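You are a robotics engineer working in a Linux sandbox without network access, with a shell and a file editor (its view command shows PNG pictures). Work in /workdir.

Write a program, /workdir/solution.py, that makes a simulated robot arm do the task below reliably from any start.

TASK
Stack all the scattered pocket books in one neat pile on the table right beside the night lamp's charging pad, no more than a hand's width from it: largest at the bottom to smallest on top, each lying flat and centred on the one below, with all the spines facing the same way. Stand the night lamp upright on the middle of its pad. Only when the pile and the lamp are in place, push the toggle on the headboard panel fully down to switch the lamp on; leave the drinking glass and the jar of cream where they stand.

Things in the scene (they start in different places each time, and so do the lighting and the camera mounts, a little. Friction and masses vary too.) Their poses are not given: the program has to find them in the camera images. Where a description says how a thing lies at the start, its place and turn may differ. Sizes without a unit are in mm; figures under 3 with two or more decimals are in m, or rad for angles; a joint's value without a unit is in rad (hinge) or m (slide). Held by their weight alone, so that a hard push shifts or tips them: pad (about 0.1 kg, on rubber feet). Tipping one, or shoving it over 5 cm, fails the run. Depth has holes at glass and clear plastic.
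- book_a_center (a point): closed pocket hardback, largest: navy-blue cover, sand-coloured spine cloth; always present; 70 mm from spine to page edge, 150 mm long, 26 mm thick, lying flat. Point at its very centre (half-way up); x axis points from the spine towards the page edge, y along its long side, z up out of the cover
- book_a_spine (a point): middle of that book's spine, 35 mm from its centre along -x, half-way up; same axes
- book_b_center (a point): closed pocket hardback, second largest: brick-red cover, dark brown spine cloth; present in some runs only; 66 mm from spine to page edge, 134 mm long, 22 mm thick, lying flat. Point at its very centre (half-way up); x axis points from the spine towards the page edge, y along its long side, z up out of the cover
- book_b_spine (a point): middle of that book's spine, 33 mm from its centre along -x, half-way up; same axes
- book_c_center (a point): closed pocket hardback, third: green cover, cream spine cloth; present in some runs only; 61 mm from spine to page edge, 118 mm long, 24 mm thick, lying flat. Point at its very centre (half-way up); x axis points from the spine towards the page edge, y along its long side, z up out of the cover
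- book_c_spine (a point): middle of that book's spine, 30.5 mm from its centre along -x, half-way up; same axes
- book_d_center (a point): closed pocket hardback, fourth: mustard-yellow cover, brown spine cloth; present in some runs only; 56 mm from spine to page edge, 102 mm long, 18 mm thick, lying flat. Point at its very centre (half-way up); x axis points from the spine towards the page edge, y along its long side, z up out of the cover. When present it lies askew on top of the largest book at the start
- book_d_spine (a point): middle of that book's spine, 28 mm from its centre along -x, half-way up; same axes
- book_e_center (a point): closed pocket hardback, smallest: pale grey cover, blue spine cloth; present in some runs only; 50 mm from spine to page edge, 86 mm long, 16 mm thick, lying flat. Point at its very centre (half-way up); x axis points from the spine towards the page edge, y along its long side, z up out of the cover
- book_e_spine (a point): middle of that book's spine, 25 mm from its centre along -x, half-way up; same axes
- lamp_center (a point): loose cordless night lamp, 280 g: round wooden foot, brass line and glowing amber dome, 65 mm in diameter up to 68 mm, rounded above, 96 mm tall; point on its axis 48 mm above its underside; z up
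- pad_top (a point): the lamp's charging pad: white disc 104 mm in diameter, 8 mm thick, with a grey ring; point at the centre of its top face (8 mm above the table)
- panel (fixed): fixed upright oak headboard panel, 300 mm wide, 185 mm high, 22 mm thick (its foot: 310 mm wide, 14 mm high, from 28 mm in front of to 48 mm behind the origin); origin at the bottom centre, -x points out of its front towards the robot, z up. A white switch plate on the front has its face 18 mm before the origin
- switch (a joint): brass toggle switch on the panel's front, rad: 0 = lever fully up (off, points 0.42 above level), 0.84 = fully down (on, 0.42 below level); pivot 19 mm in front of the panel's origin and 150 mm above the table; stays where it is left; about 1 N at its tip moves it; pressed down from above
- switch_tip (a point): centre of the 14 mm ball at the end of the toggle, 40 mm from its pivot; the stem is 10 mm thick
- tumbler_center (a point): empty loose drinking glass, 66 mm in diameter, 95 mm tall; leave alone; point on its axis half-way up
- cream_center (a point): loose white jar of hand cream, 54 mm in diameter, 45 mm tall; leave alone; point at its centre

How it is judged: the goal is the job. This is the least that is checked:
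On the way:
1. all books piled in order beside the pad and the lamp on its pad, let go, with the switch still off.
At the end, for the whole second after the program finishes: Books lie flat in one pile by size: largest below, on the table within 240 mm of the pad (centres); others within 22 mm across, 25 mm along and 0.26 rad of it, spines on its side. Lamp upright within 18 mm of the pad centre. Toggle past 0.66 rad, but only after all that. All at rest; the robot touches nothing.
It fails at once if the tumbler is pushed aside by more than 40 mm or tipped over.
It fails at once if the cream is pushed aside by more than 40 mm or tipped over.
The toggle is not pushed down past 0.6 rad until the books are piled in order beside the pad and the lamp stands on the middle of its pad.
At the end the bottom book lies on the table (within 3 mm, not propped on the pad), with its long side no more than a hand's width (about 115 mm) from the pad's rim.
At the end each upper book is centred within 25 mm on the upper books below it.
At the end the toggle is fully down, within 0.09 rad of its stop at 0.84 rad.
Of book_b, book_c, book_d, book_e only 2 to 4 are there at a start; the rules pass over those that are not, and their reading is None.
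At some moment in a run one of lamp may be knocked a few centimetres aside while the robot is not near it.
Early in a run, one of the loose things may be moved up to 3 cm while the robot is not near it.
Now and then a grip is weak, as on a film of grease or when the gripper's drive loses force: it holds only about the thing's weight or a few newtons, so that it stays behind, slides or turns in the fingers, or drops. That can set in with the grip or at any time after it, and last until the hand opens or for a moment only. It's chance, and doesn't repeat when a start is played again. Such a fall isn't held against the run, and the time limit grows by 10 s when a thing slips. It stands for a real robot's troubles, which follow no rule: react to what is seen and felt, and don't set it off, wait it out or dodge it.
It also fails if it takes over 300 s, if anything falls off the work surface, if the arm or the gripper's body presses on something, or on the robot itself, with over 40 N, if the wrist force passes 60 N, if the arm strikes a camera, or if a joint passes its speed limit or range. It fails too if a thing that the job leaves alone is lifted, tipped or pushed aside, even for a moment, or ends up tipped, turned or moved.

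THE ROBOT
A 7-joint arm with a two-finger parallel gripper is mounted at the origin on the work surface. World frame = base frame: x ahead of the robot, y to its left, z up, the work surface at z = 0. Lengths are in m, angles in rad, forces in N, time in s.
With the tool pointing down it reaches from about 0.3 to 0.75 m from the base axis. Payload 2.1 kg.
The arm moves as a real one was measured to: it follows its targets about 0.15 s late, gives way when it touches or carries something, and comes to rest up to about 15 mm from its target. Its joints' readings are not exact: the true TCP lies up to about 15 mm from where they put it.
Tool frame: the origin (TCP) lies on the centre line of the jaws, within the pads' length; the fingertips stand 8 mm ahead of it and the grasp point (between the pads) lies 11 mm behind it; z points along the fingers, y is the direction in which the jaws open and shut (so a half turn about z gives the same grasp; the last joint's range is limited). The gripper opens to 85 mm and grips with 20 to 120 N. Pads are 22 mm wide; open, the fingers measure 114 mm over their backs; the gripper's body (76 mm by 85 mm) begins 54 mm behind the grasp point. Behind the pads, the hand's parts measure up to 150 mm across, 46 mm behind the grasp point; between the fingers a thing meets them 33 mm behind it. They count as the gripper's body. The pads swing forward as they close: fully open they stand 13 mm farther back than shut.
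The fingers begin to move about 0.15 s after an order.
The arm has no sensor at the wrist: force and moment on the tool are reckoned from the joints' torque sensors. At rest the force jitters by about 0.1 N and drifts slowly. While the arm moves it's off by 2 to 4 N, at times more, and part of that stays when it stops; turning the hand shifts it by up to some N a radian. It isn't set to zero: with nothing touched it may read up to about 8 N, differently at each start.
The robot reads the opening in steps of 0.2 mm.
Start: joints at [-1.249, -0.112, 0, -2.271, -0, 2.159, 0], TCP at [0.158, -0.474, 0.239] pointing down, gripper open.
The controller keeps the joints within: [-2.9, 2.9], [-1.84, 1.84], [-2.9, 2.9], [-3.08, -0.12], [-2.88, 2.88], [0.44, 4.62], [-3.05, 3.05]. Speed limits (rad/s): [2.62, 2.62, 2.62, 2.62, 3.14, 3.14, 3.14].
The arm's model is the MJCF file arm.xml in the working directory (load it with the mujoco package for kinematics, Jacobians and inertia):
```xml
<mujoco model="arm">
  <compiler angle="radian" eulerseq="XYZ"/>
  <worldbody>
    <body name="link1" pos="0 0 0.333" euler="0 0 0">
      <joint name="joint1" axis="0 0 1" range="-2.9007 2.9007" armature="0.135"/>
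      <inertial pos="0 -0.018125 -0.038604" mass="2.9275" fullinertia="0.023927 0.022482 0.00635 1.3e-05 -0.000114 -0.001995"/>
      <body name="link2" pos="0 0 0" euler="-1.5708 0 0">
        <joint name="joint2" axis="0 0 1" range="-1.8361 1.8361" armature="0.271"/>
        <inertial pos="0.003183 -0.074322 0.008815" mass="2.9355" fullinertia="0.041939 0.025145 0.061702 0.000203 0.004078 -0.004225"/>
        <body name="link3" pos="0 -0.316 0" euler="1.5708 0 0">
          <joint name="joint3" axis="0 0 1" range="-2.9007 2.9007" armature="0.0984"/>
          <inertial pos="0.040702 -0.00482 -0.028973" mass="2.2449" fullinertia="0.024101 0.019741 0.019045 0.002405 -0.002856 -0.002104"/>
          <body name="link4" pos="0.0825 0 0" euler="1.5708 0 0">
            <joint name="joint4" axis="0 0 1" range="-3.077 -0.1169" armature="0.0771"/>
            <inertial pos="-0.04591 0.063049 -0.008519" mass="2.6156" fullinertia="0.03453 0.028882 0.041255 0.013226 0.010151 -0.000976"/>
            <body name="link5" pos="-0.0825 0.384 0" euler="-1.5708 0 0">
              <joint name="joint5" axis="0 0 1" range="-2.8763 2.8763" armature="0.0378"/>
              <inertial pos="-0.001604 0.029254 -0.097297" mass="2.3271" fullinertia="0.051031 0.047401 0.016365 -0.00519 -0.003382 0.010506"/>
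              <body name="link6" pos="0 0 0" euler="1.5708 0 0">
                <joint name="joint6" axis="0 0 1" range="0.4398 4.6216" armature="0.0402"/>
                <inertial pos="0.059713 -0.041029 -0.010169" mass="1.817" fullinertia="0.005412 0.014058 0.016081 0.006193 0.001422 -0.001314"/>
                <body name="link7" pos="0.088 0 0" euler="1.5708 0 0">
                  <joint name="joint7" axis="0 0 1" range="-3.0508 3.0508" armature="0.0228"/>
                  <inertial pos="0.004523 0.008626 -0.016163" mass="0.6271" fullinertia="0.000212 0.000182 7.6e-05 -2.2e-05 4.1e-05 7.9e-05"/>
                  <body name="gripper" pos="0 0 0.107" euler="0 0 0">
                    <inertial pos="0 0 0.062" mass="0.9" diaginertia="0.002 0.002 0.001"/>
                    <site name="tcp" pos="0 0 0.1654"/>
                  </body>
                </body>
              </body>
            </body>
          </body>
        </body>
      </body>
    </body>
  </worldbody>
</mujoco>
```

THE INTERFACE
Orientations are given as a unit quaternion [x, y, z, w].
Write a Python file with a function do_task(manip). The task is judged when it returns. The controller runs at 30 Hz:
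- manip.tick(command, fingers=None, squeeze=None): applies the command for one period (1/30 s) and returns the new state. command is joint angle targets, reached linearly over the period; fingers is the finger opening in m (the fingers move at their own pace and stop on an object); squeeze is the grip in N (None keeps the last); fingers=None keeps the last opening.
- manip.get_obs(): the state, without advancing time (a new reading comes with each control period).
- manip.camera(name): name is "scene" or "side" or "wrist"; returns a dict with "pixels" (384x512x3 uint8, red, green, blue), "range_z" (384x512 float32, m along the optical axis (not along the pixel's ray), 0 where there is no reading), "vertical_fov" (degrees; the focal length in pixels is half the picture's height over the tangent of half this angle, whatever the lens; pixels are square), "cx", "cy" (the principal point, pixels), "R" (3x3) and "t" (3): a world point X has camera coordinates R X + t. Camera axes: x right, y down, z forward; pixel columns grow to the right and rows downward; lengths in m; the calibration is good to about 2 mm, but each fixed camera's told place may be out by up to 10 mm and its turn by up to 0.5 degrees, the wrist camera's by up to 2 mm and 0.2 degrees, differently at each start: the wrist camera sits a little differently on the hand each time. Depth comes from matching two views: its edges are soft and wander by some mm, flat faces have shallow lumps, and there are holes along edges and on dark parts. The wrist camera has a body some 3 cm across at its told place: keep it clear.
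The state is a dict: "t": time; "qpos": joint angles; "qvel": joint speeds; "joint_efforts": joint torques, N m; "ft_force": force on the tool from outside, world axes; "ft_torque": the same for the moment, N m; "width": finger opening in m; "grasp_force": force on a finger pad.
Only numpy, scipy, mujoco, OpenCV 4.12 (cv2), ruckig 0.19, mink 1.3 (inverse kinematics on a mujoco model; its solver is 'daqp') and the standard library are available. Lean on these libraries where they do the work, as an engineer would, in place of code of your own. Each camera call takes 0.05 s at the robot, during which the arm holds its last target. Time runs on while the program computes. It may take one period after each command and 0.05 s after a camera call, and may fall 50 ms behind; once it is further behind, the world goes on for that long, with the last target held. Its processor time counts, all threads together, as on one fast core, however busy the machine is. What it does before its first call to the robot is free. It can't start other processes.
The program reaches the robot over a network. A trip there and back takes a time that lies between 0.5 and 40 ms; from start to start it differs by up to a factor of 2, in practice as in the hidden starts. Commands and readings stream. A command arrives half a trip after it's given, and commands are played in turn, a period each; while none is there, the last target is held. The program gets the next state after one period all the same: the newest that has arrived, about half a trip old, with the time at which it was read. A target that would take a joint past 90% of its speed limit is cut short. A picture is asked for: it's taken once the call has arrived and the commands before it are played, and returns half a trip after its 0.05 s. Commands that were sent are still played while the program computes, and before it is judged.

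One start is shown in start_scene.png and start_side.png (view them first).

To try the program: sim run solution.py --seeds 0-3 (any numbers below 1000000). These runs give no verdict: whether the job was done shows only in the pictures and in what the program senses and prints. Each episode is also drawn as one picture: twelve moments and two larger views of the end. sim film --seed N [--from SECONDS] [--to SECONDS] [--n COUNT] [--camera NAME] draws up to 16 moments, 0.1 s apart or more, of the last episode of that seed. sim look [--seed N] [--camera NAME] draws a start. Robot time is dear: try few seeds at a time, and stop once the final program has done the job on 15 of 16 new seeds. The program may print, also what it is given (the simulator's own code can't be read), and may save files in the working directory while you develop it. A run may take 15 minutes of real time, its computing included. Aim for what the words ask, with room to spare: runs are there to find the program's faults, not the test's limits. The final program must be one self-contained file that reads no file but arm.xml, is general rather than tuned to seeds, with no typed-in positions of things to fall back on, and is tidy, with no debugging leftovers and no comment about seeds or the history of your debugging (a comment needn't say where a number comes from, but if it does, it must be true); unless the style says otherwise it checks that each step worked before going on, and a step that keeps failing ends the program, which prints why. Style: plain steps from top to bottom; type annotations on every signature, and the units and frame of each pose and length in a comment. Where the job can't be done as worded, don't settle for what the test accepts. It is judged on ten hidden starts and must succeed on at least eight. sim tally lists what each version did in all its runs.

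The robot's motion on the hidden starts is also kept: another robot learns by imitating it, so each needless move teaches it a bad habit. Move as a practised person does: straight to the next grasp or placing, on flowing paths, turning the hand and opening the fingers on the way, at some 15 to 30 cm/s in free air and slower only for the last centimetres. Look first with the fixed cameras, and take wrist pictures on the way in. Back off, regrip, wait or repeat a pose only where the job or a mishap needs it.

View /workdir/start_scene.png

View /workdir/start_side.png

```bash
cd /workdir; ls -la; sim --help; sim run --help; sim look --help; sim film --help; nproc; python -V
```

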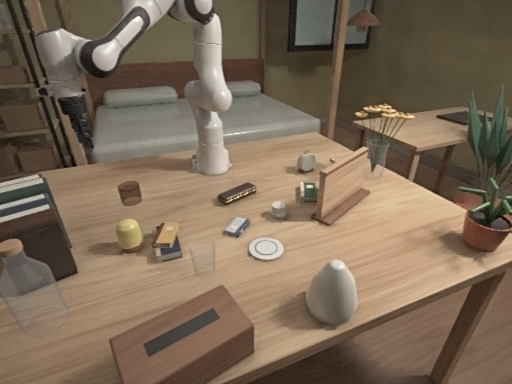

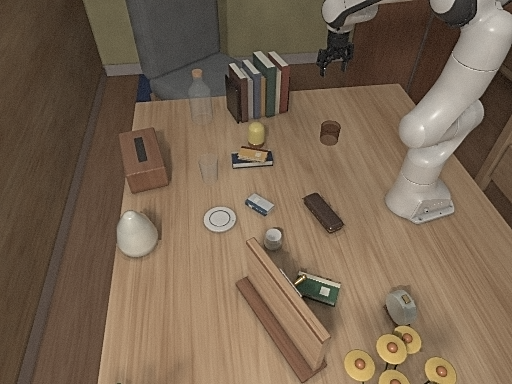

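```text
total 592
drwxr-xr-x  3 agent agent   4096 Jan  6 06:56 .
drwxr-xr-x 23 root  root    4096 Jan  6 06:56 ..
-rw-r--r--  1 agent agent   2521 Jan  1  1970 arm.xml
drwxr-xr-x  2 agent agent   4096 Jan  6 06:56 pics
-rw-r--r--  1 agent agent 278932 Jan  1  1970 start_scene.png
-rw-r--r--  1 agent agent 306348 Jan  1  1970 start_side.png
usage: sim [-h] {run,look,film,tally} ...

positional arguments:
  {run,look,film,tally}

options:
  -h, --help            show this help message and exit
usage: sim run [-h] [--seeds SEEDS] [--film] program

positional arguments:
  program

options:
  -h, --help     show this help message and exit
  --seeds SEEDS
  --film
usage: sim look [-h] [--seed SEED] [--camera CAMERA]

options:
  -h, --help       show this help message and exit
  --seed SEED
  --camera CAMERA
usage: sim film [-h] [--seed SEED] [--from START] [--to STOP] [--n N]
                [--camera CAMERA]

options:
  -h, --help       show this help message and exit
  --seed SEED
  --from START
  --to STOP
  --n N
  --camera CAMERA
4
Python 3.13.15
```

```bash
cd /workdir; for s in 0 1 2 3 4 5; do sim look --seed $s; done; sim look --seed 0 --camera wrist;  ls pics; python -c "import matplotlib, PIL"; pip list 2>/dev/null
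```

```text
picture: /workdir/pics/look_1.png
picture: /workdir/pics/look_2.png
picture: /workdir/pics/look_3.png
picture: /workdir/pics/look_4.png
picture: /workdir/pics/look_5.png
picture: /workdir/pics/look_6.png
picture: /workdir/pics/look_7.png
look_1.png
look_2.png
look_3.png
look_4.png
look_5.png
look_6.png
look_7.png
Traceback (most recent call last):
  File "<string>", line 1, in <module>
    import matplotlib, PIL
ModuleNotFoundError: No module named 'matplotlib'
```

```bash
cd /workdir; python -c "
import cv2,numpy as np
I=[cv2.imread(f'pics/look_{i}.png') for i in range(1,8)]
print([i.shape for i in I])
cv2.imwrite('m.png',np.vstack([np.hstack(I[0:3]),np.hstack(I[3:6])]))"
```

View /workdir/m.png

View /workdir/pics/look_7.png

```text
[(384, 512, 3), (384, 512, 3), (384, 512, 3), (384, 512, 3), (384, 512, 3), (384, 512, 3), (384, 512, 3)]
```

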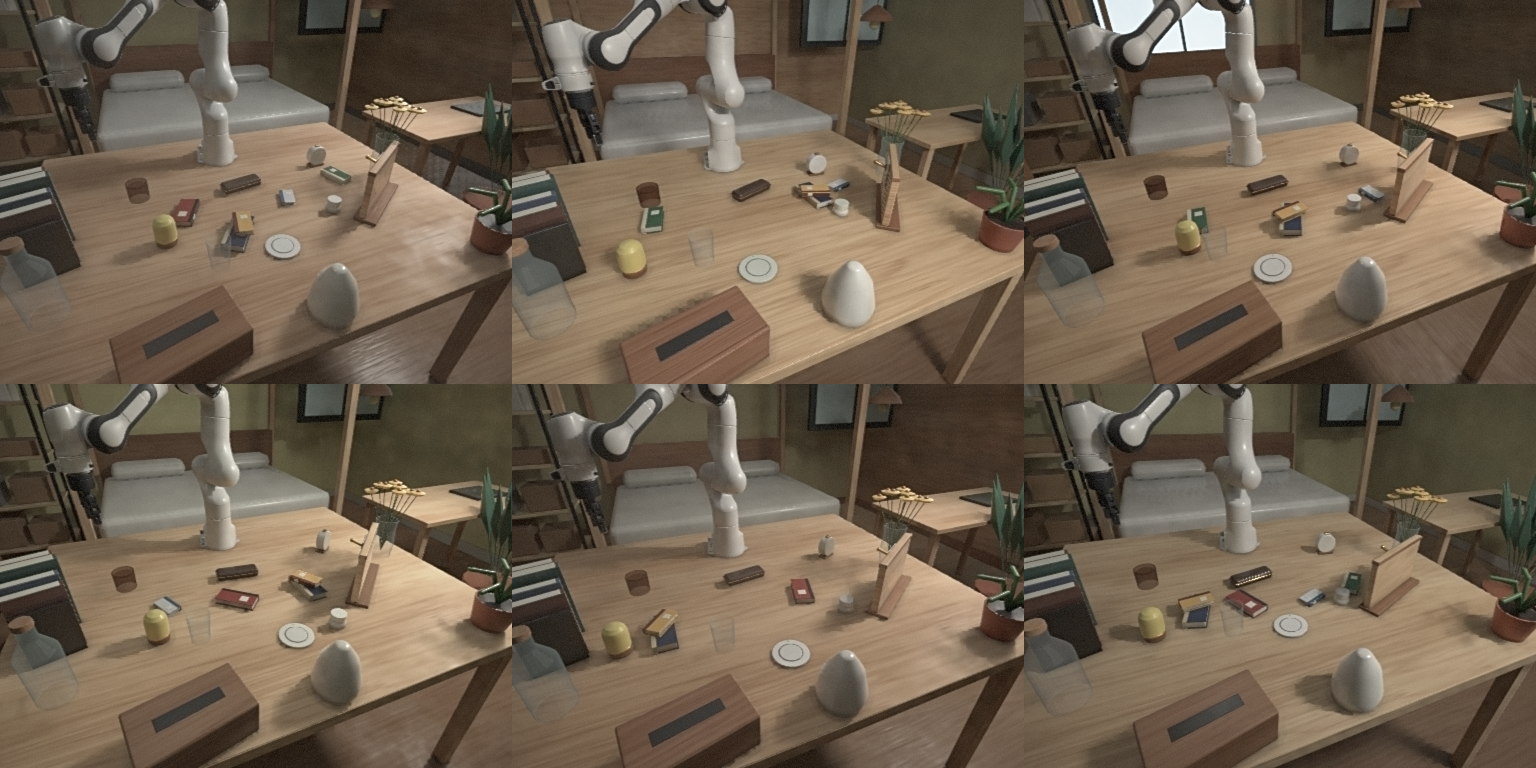

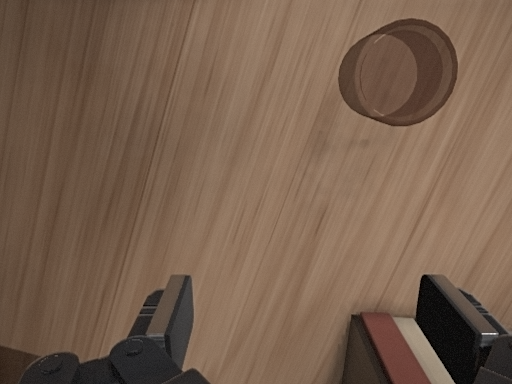

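```bash
cd /workdir; mkdir -p data; cat > cap.py <<'E'
import pickle, time, os, numpy as np
def do_task(manip):
    o=manip.get_obs()
    d={n:manip.camera(n) for n in ("scene","side","wrist")}
    d2={n:manip.camera(n) for n in ("scene","side")}
    d['obs']=o; d['again']=d2
    k=len([f for f in os.listdir('data') if f.startswith('cap')])
    name=f"data/cap_{abs(hash(float(d['scene']['t'][0])))%10**8}.pkl"
    pickle.dump(d,open(name,'wb'))
    print(name,o, manip.get_obs()['t'])
    for n in ("scene","side","wrist"):
        c=d[n]; print(n,c['vertical_fov'],c['cx'],c['cy'],-c['R'].T@c['t'],c['R'].round(3).tolist(), c.keys())
E
time sim run cap.py --seeds 0-11 > cap.log; head -40 cap.log; ls data
```

```text
seed 0: ran (1.75 s)
  peaks (forces smoothed over 0.04 s; joint_speed as a share of its limit): {'wrist_N': 0.06, 'joint_speed': 0.0}
  printed:
    data/cap_9746752.pkl {'t': 0.0, 'qpos': array([-1.24900772e+00, -1.07989988e-01,  1.46248722e-05, -2.27014794e+00,
           -2.71419208e-07,  2.15927709e+00,  1.45013075e-05]), 'qvel': array([-0.00074603, -0.00020372, -0.00054649,  0.00027884,  0.00070489,
            0.00113704, -0.00090528]), 'joint_efforts': array([ -1.80044989, -30.03266546,  -1.79572564,  25.98688084,
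             0.29769652,   3.390949  ,   0.12484232]), 'ft_force': array([ 2.50544103,  2.76245236, -4.49614475]), 'ft_torque': array([ 0.4346883 , -0.215665  ,  0.10859505]), 'grasp_force': 0.0, 'width': 0.085374} 0.4333
    scene 64.70735642218024 256.7275094906046 193.51262211275295 [ 1.24893885 -0.30258059  0.61908444] [[0.368, 0.93, 0.006], [0.49, -0.188, -0.851], [-0.79, 0.316, -0.525]] dict_keys(['pixels', 'range_z', 'vertical_fov', 'cx', 'cy', 'R', 't'])
    side 53.657216616201815 260.62789491794763 193.58530710731665 [0.64936784 0.78199256 0.91969566] [[-0.988, 0.156, 0.019], [0.097, 0.7, -0.708], [-0.124, -0.697, -0.706]] dict_keys(['pixels', 'range_z', 'vertical_fov', 'cx', 'cy', 'R', 't'])
    wrist 52.61871259280442 258.2917718832978 198.83962363167277 [ 0.11596889 -0.40439032  0.3731662 ] [[0.949, 0.317, -0.001], [0.302, -0.903, 0.306], [0.096, -0.29, -0.952]] dict_keys(['pixels', 'range_z', 'vertical_fov', 'cx', 'cy', 'R', 't'])
seed 1: ran (1.67 s)
  peaks (forces smoothed over 0.04 s; joint_speed as a share of its limit): {'wrist_N': 0.06, 'joint_speed': 0.0}
  printed:
    data/cap_75735424.pkl {'t': 0.0, 'qpos': array([-1.24899842e+00, -1.07981466e-01,  1.65636714e-06, -2.27015719e+00,
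            2.35547924e-06,  2.15930169e+00, -3.87916157e-06]), 'qvel': array([-6.43178345e-04,  5.74884978e-05,  7.95419808e-04,  8.87306912e-04,
            7.93177400e-04,  6.03159562e-04, -7.03777355e-04]), 'joint_efforts': array([ 6.95434327e-01, -2.83554664e+01,  7.05635053e-01,  2.27807070e+01,
            7.61884639e-01,  2.15973054e+00, -1.51424967e-02]), 'ft_force': array([-0.15581909, -4.09729115, -1.19888556]), 'ft_torque': array([-0.01341844,  0.00135152, -0.02420329]), 'grasp_force': 0.0, 'width': 0.085374} 0.3583
    scene 64.70735642218024 256.7275094906046 193.51262211275295 [ 1.25346273 -0.32282596  0.57687902] [[0.394, 0.919, 0.01], [0.46, -0.187, -0.868], [-0.796, 0.347, -0.496]] dict_keys(['pixels', 'range_z', 'vertical_fov', 'cx', 'cy', 'R', 't'])
    side 53.657216616201815 260.62789491794763 193.58530710731665 [0.64904613 0.79590567 0.9345947 ] [[-0.981, 0.192, -0.014], [0.146, 0.694, -0.705], [-0.126, -0.693, -0.709]] dict_keys(['pixels', 'range_z', 'vertical_fov', 'cx', 'cy', 'R', 't'])
    wrist 52.61871259280442 258.2917718832978 198.83962363167277 [ 0.11597012 -0.40438996  0.37316805] [[0.949, 0.317, -0.001], [0.302, -0.903, 0.306], [0.096, -0.29, -0.952]] dict_keys(['pixels', 'range_z', 'vertical_fov', 'cx', 'cy', 'R', 't'])
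seed 2: ran (1.75 s)
  peaks (forces smoothed over 0.04 s; joint_speed as a share of its limit): {'wrist_N': 0.06, 'joint_speed': 0.0}
  printed:
    data/cap_21568704.pkl {'t': 0.0, 'qpos': array([-1.24898591e+00, -1.07981147e-01,  7.63721064e-06, -2.27014880e+00,
           -7.76178381e-06,  2.15930915e+00,  2.31817214e-06]), 'qvel': array([ 0.00039577,  0.00033812,  0.00045752, -0.00023393,  0.00070635,
            0.00024428, -0.00092119]), 'joint_efforts': array([ 6.82753237e-02, -2.96912415e+01,  2.34689319e-02,  2.49827396e+01,
            4.12293517e-01,  2.78859568e+00, -3.48608383e-02]), 'ft_force': array([-0.20567995, -0.35784814, -4.24801696]), 'ft_torque': array([ 0.09515428, -0.32020767,  0.02056398]), 'grasp_force': 0.0, 'width': 0.085374} 0.4333
    scene 64.70735642218024 256.7275094906046 193.51262211275295 [ 1.26696538 -0.29320075  0.60088782] [[0.356, 0.934, -0.017], [0.482, -0.199, -0.853], [-0.801, 0.296, -0.521]] dict_keys(['pixels', 'range_z', 'vertical_fov', 'cx', 'cy', 'R', 't'])
    side 53.657216616201815 260.62789491794763 193.58530710731665 [0.64642618 0.8023011  0.95705883] [[-0.99, 0.142, 0.0], [0.101, 0.708, -0.699], [-0.099, -0.692, -0.715]] dict_keys(['pixels', 'range_z', 'vertical_fov', 'cx', 'cy', 'R', 't'])
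    wrist 52.61871259280442 258.2917718832978 198.83962363167277 [ 0.11596967 -0.40439157  0.37316925] [[0.949, 0.317, -0.001], [0.302, -0.903, 0.306], [0.096, -0.29, -0.952]] dict_keys(['pixels', 'range_z', 'vertical_fov', 'cx', 'cy', 'R', 't'])
seed 3: ran (1.67 s)
  peaks (forces smoothed over 0.04 s; joint_speed as a share of its limit): {'wrist_N': 0.06, 'joint_speed': 0.0}
  printed:
    data/cap_92479488.pkl {'t': 0.0, 'qpos': array([-1.24899493e+00, -1.07982821e-01, -1.65073508e-06, -2.27014986e+00,
            1.48711621e-05,  2.15929679e+00,  5.25046190e-06]), 'qvel': array([ 2.86311986e-05,  4.76932503e-04, -1.02787171e-04, -7.01660888e-05,
            3.65590538e-04, -3.58682115e-04, -1.01291720e-03]), 'joint_efforts': array([ -1.05247211, -26.4192074 ,  -1.16414668,  22.18683721,
             0.53468358,   2.29884113,   0.09786388]), 'ft_force': array([1.7489201 , 0.96395468, 2.05987968]), 'ft_torque': array([-0.01961105, -0.12633491,  0.06843224]), 'grasp_force': 0.0, 'width': 0.085374} 0.3667
    scene 64.70735642218024 256.7275094906046 193.51262211275295 [ 1.26749074 -0.30773811  0.60245227] [[0.365, 0.931, -0.007], [0.486, -0.196, -0.852], [-0.794, 0.307, -0.524]] dict_keys(['pixels', 'range_z', 'vertical_fov', 'cx', 'cy', 'R', 't'])
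    side 53.657216616201815 260.62789491794763 193.58530710731665 [0.62882497 0.80968139 0.92227795] [[-0.988, 0.156, 0.004], [0.104, 0.675, -0.73], [-0.117, -0.721, -0.683]] dict_keys(['pixels', 'range_z', 'vertical_fov', 'cx', 'cy', 'R', 't'])
    wrist 52.61871259280442 258.2917718832978 198.83962363167277 [ 0.1159692  -0.40439111  0.37316748] [[0.949, 0.317, -0.001], [0.302, -0.903, 0.306], [0.096, -0.29, -0.952]] dict_keys(['pixels', 'range_z', 'vertical_fov', 'cx', 'cy', 'R', 't'])
cap_21568704.pkl
cap_27791936.pkl
cap_49361472.pkl
cap_50451392.pkl
cap_56361408.pkl
cap_68520512.pkl
cap_75735424.pkl
cap_78755328.pkl
cap_89607936.pkl
cap_90496128.pkl
cap_92479488.pkl
cap_9746752.pkl

real	0m21.029s
user	0m0.031s
sys	0m0.004s
```

```bash
cd /workdir; i=0; for f in $(grep -o 'data/cap_[0-9]*.pkl' cap.log); do mv $f data/s$i.pkl; i=$((i+1)); done
cat > viz.py <<'E'
import pickle,numpy as np,cv2,sys
def cloud(c):
    z=c['range_z'].astype(float); f=192/np.tan(np.radians(c['vertical_fov'])/2)
    v,u=np.mgrid[:384,:512]
    P=np.stack([(u-c['cx'])/f*z,(v-c['cy'])/f*z,z],-1)
    return (P-c['t'])@c['R'], z>0
def top(c,res=0.002):
    P,ok=cloud(c); P=P[ok]; col=c['pixels'][ok]
    o=np.argsort(P[:,2]); P=P[o]; col=col[o]
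    W,H=int(1.2/res),int(.8/res)
    im=np.zeros((H,W,3),np.uint8); hm=np.zeros((H,W,3),np.uint8)
    cm=cv2.applyColorMap(np.clip((P[:,2]+.02)/.12*255,0,255).astype(np.uint8)[:,None],cv2.COLORMAP_TURBO)[:,0]
    u=((P[:,1]+.6)/res).astype(int); v=((P[:,0]-.1)/res).astype(int)
    k=(u>0)&(u<W-1)&(v>0)&(v<H-1)&(P[:,2]<.25)
    for du in (0,1):
      for dv in (0,1):
        im[v[k]+dv,u[k]+du]=col[k][:,::-1]; hm[v[k]+dv,u[k]+du]=cm[k]
    return im,hm
if __name__=='__main__':
    d=pickle.load(open(f'data/s{sys.argv[1]}.pkl','rb'))
    rows=[np.hstack(top(d[n])) for n in ('scene','side')]
    cv2.imwrite('m.png',np.vstack(rows))
    rows=[]
    for n in ('scene','side'):
        P,ok=cloud(d[n]); cm=cv2.applyColorMap(np.clip((P[...,2]+.02)/.12*255,0,255).astype(np.uint8),cv2.COLORMAP_TURBO); cm[~ok]=0
        sl=np.s_[130:310,100:420] if n=='scene' else np.s_[100:340,130:450]
        rows.append(cv2.resize(np.hstack([d[n]['pixels'][...,::-1][sl],cm[sl]]),None,fx=3,fy=3,interpolation=cv2.INTER_CUBIC))
    cv2.imwrite('m2.png',np.vstack(rows))
E
python viz.py 0
```

View /workdir/m.png

View /workdir/m2.png

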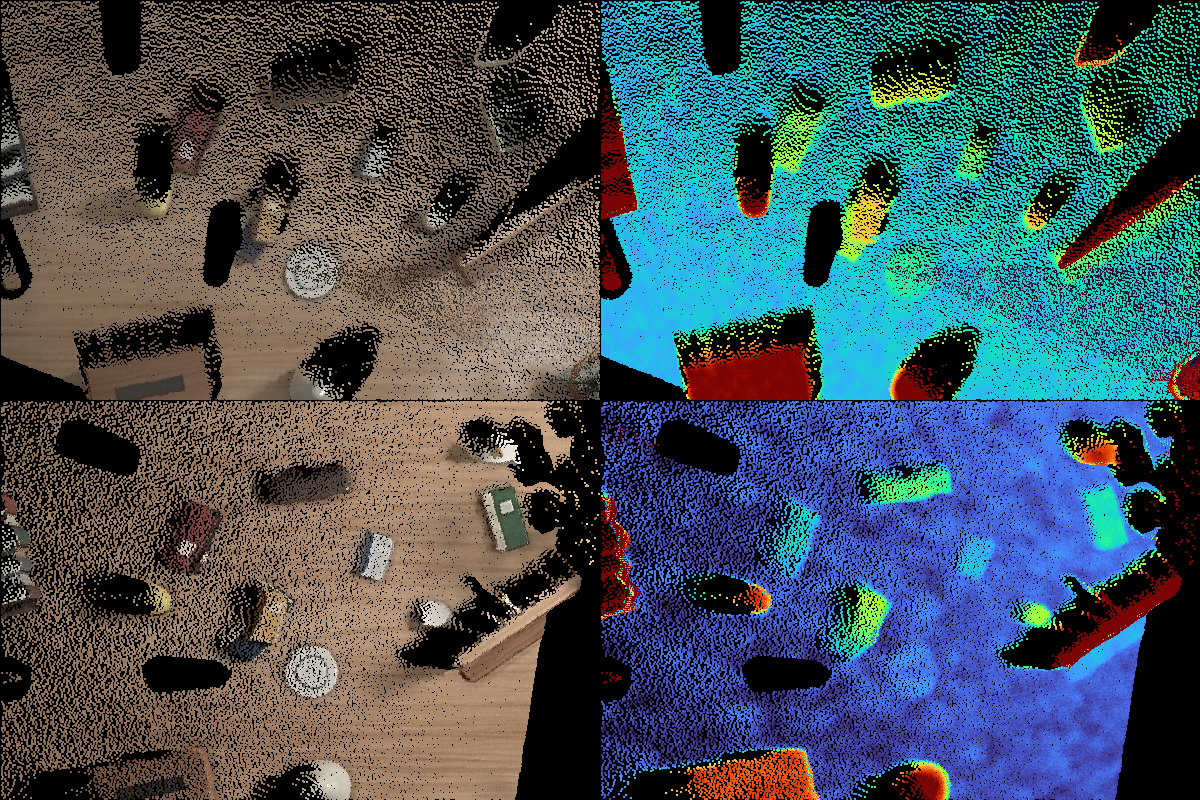

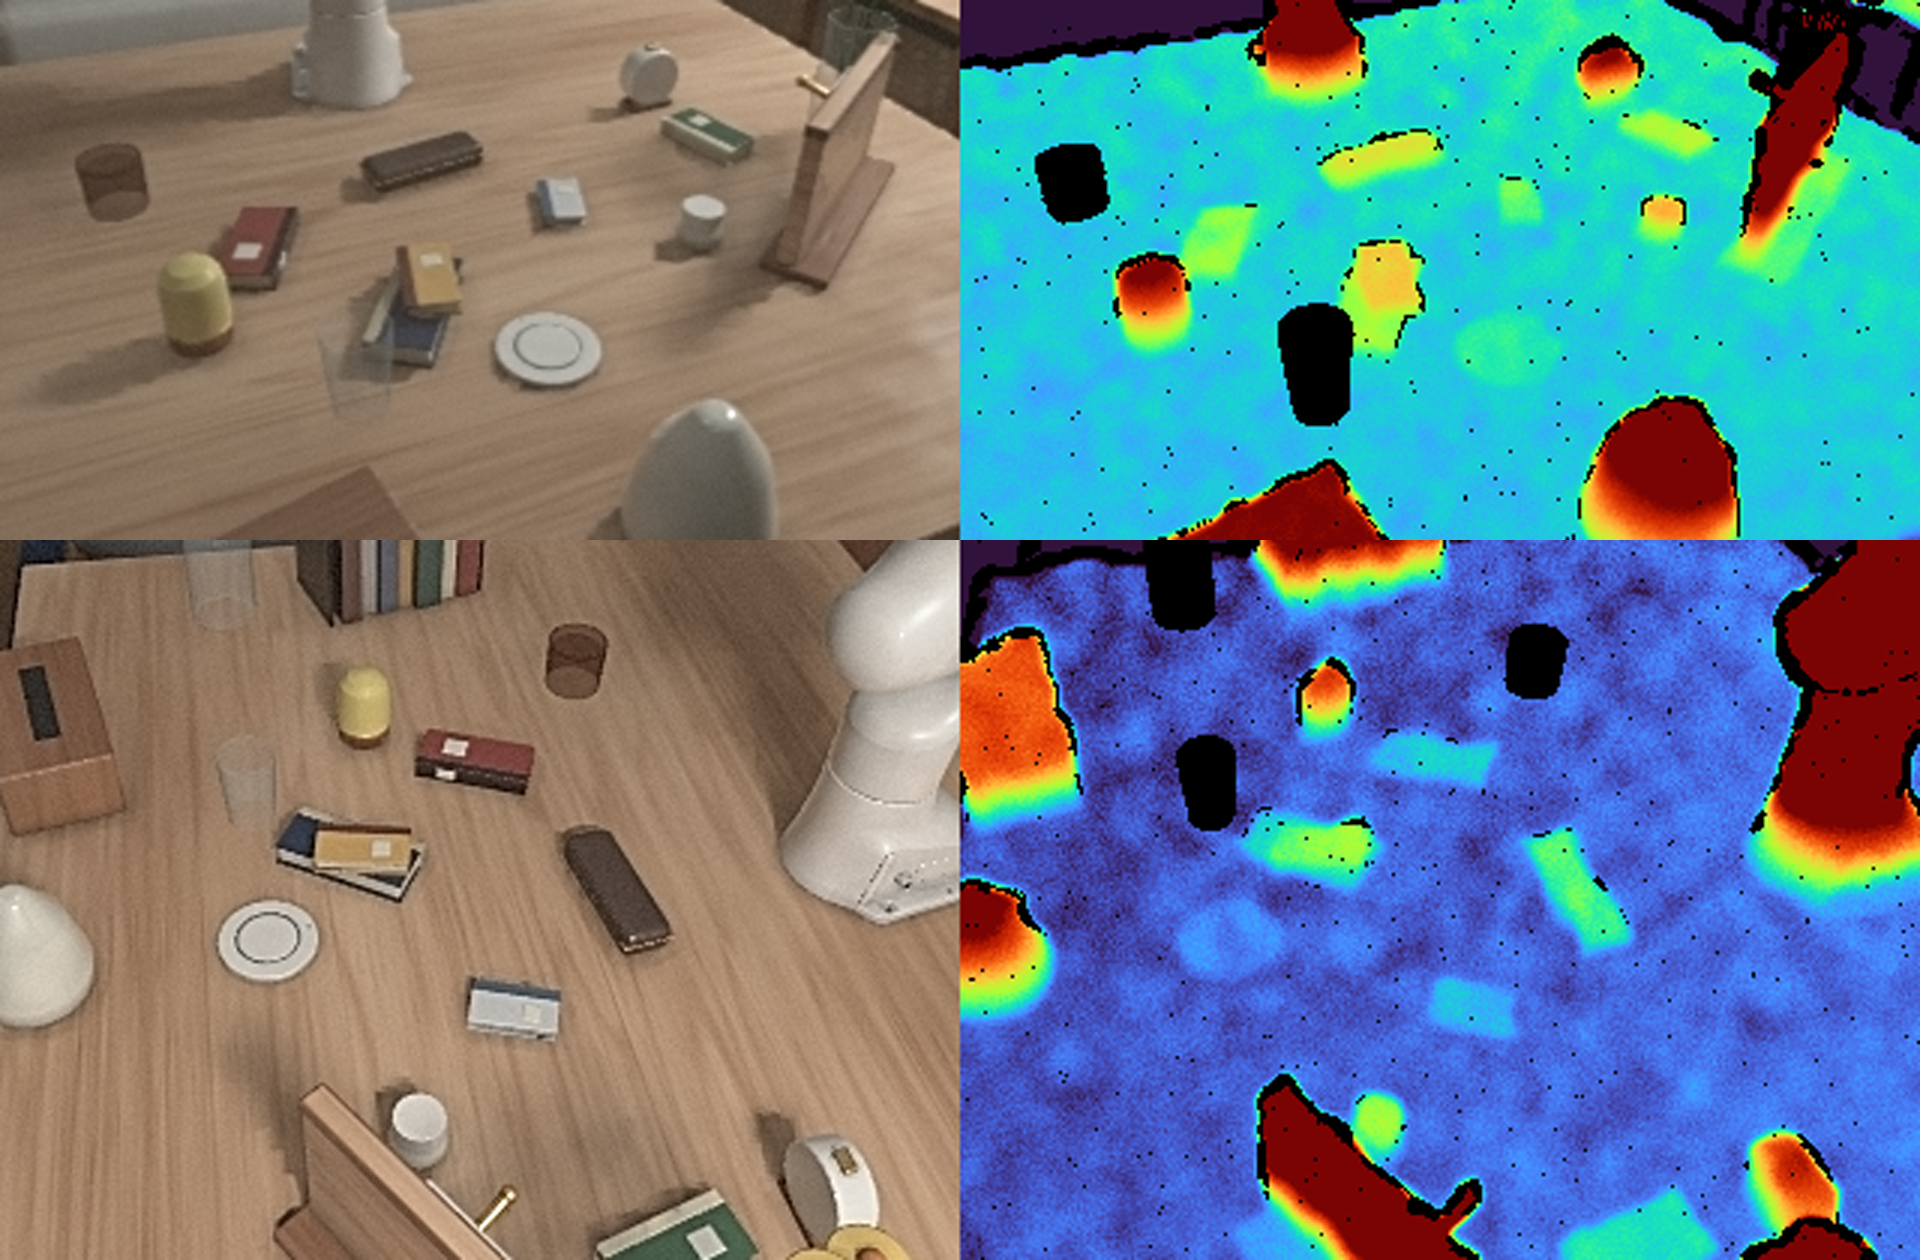

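```bash
cd /workdir; cat > v2.py <<'E'
from viz import *
def ortho(c,z,res=0.002):
    f=192/np.tan(np.radians(c['vertical_fov'])/2)
    x,y=np.mgrid[.15:.9:res,-.55:.55:res]
    P=np.stack([x,y,0*x+z],-1)@c['R'].T+c['t']
    return cv2.remap(c['pixels'][...,::-1],(P[...,0]/P[...,2]*f+c['cx']).astype('f'),(P[...,1]/P[...,2]*f+c['cy']).astype('f'),cv2.INTER_CUBIC)
if __name__=='__main__':
  I=[]
  for s in range(12):
    d=pickle.load(open(f'data/s{s}.pkl','rb')); I.append(ortho(d['side'],.015))
    for n in ('scene','side'):
        P,ok=cloud(d[n]); k=ok&(P[...,0]>.2)&(P[...,0]<.85)&(abs(P[...,1])<.5)&(abs(P[...,2])<.05); Q=P[k]
        A=np.c_[Q[:,0]-.5,Q[:,1],np.ones(len(Q))]; w=np.ones(len(Q),bool)
        for it in range(8):
            co=np.linalg.lstsq(A[w],Q[w,2],rcond=None)[0]; r=Q[:,2]-A@co; w=abs(r)<2.5*r[w].std()
        print(s,n,co.round(4),r[w].std().round(4),end=' | ')
    print()
  cv2.imwrite('m.png',np.vstack([np.hstack(I[i:i+3]) for i in range(0,12,3)]))
E
python v2.py
```

View /workdir/m.png

```text
0 scene [-0.0067  0.0065  0.0144] 0.0022 | 0 side [-0.0086  0.0044 -0.0073] 0.003 | 
1 scene [ 0.0013  0.0049 -0.0072] 0.002 | 1 side [-0.0036 -0.0019 -0.004 ] 0.0029 | 
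2 scene [ 0.0001  0.0085 -0.0024] 0.0021 | 2 side [ 0.0079  0.0038 -0.0064] 0.0029 | 
3 scene [ 0.0027 -0.0025 -0.0053] 0.0021 | 3 side [ 0.0027 -0.008   0.0037] 0.0029 | 
4 scene [-0.004   0.0008  0.0105] 0.0021 | 4 side [-0.0046  0.0036 -0.0099] 0.0029 | 
5 scene [-0.0048 -0.0033  0.003 ] 0.0021 | 5 side [ 0.0014  0.0037 -0.0088] 0.0029 | 
6 scene [0.0034 0.0007 0.0006] 0.0021 | 6 side [0.0054 0.0008 0.003 ] 0.0028 | 
7 scene [-0.0044  0.0023  0.0031] 0.002 | 7 side [ 0.0009  0.0004 -0.0027] 0.0028 | 
8 scene [ 0.0048 -0.0059 -0.0066] 0.0021 | 8 side [-0.0038 -0.0047  0.0063] 0.003 | 
9 scene [0.0025 0.0066 0.003 ] 0.002 | 9 side [-0.0029  0.007  -0.0145] 0.0031 | 
10 scene [0.0059 0.004  0.0045] 0.0021 | 10 side [-0.0037  0.0046 -0.0021] 0.003 | 
11 scene [-0.0037 -0.0017  0.0021] 0.0021 | 11 side [ 0.0015  0.0022 -0.0009] 0.003 |
```

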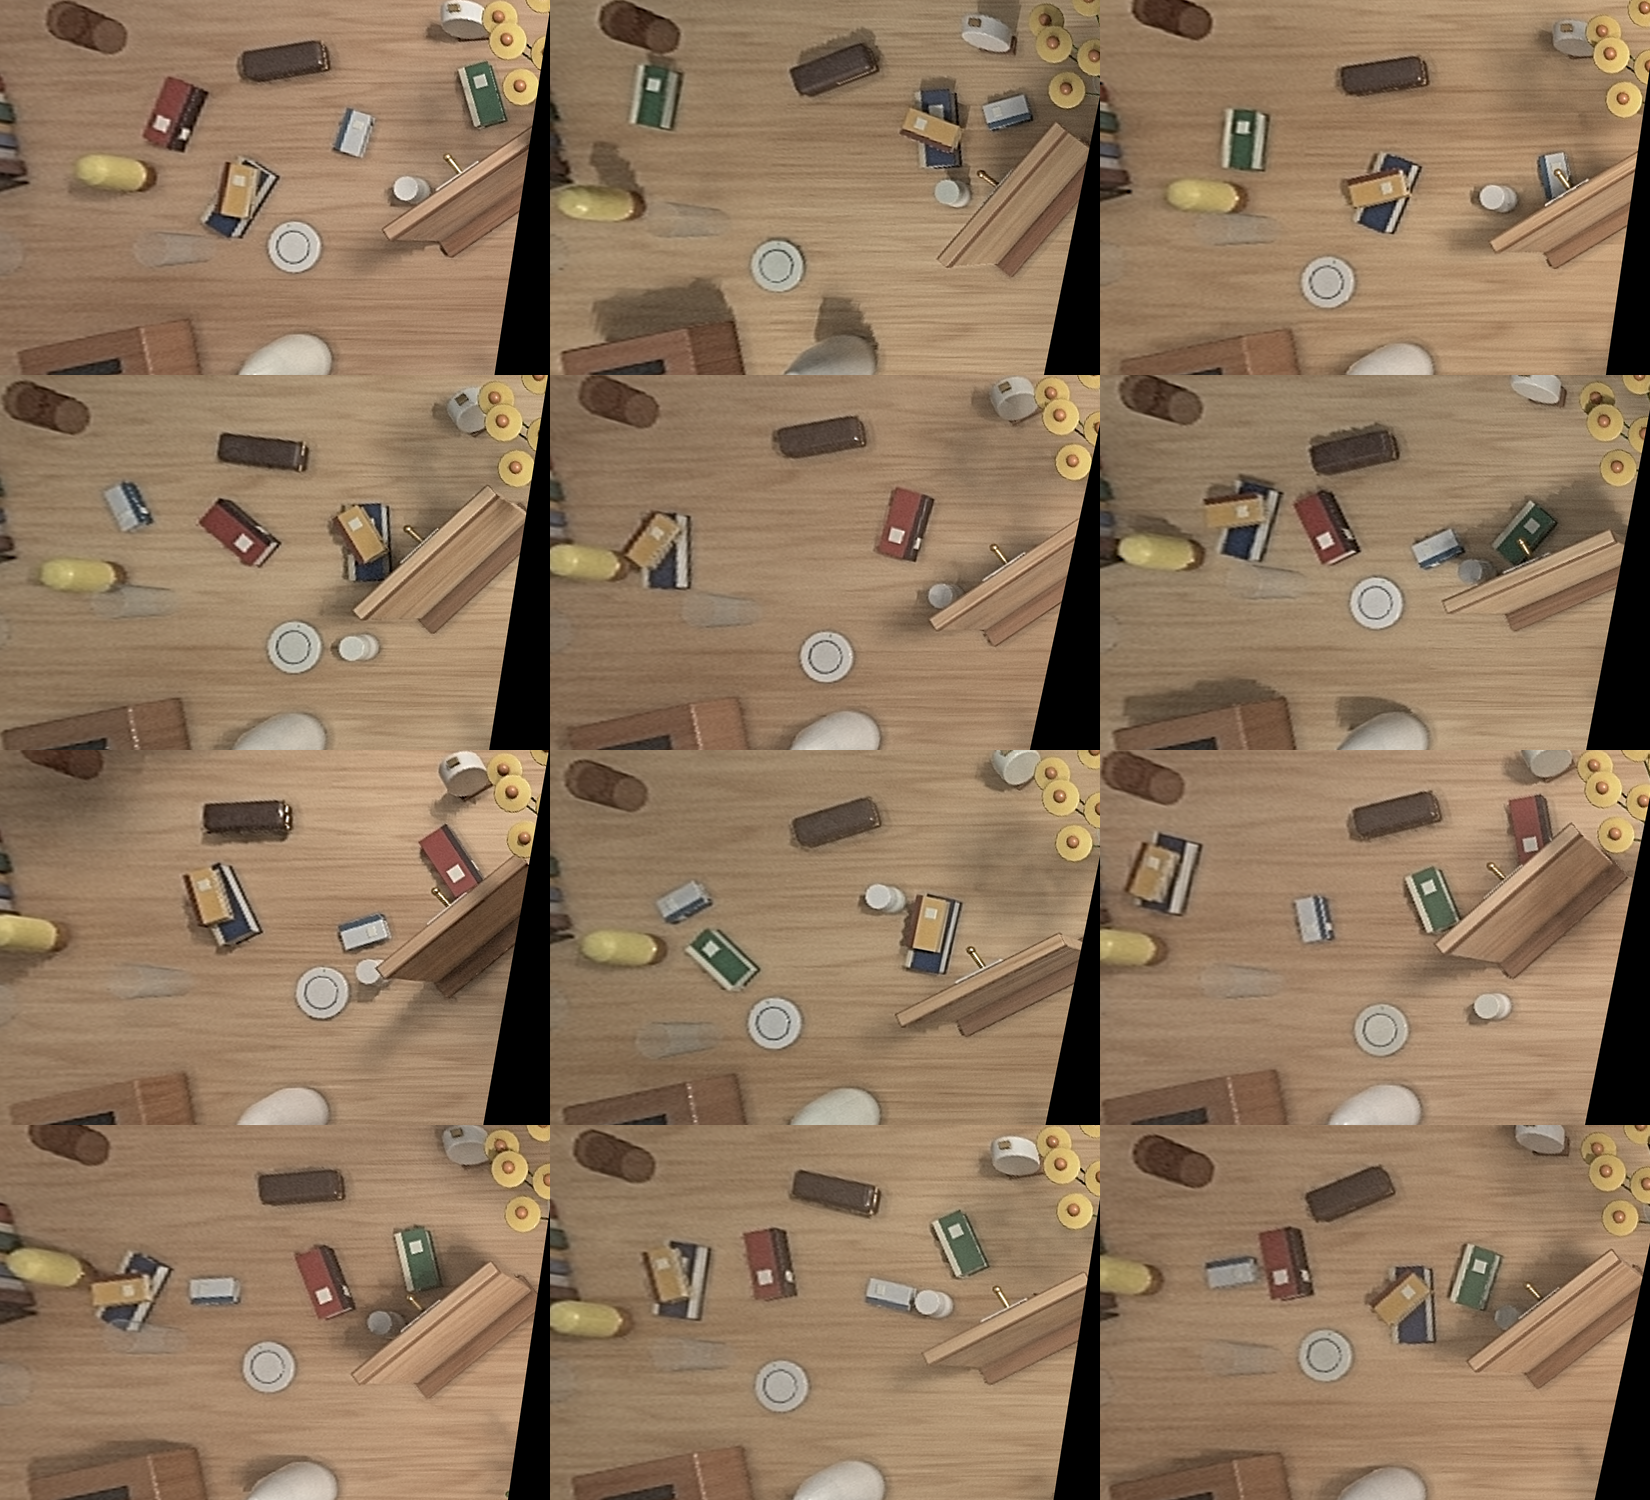

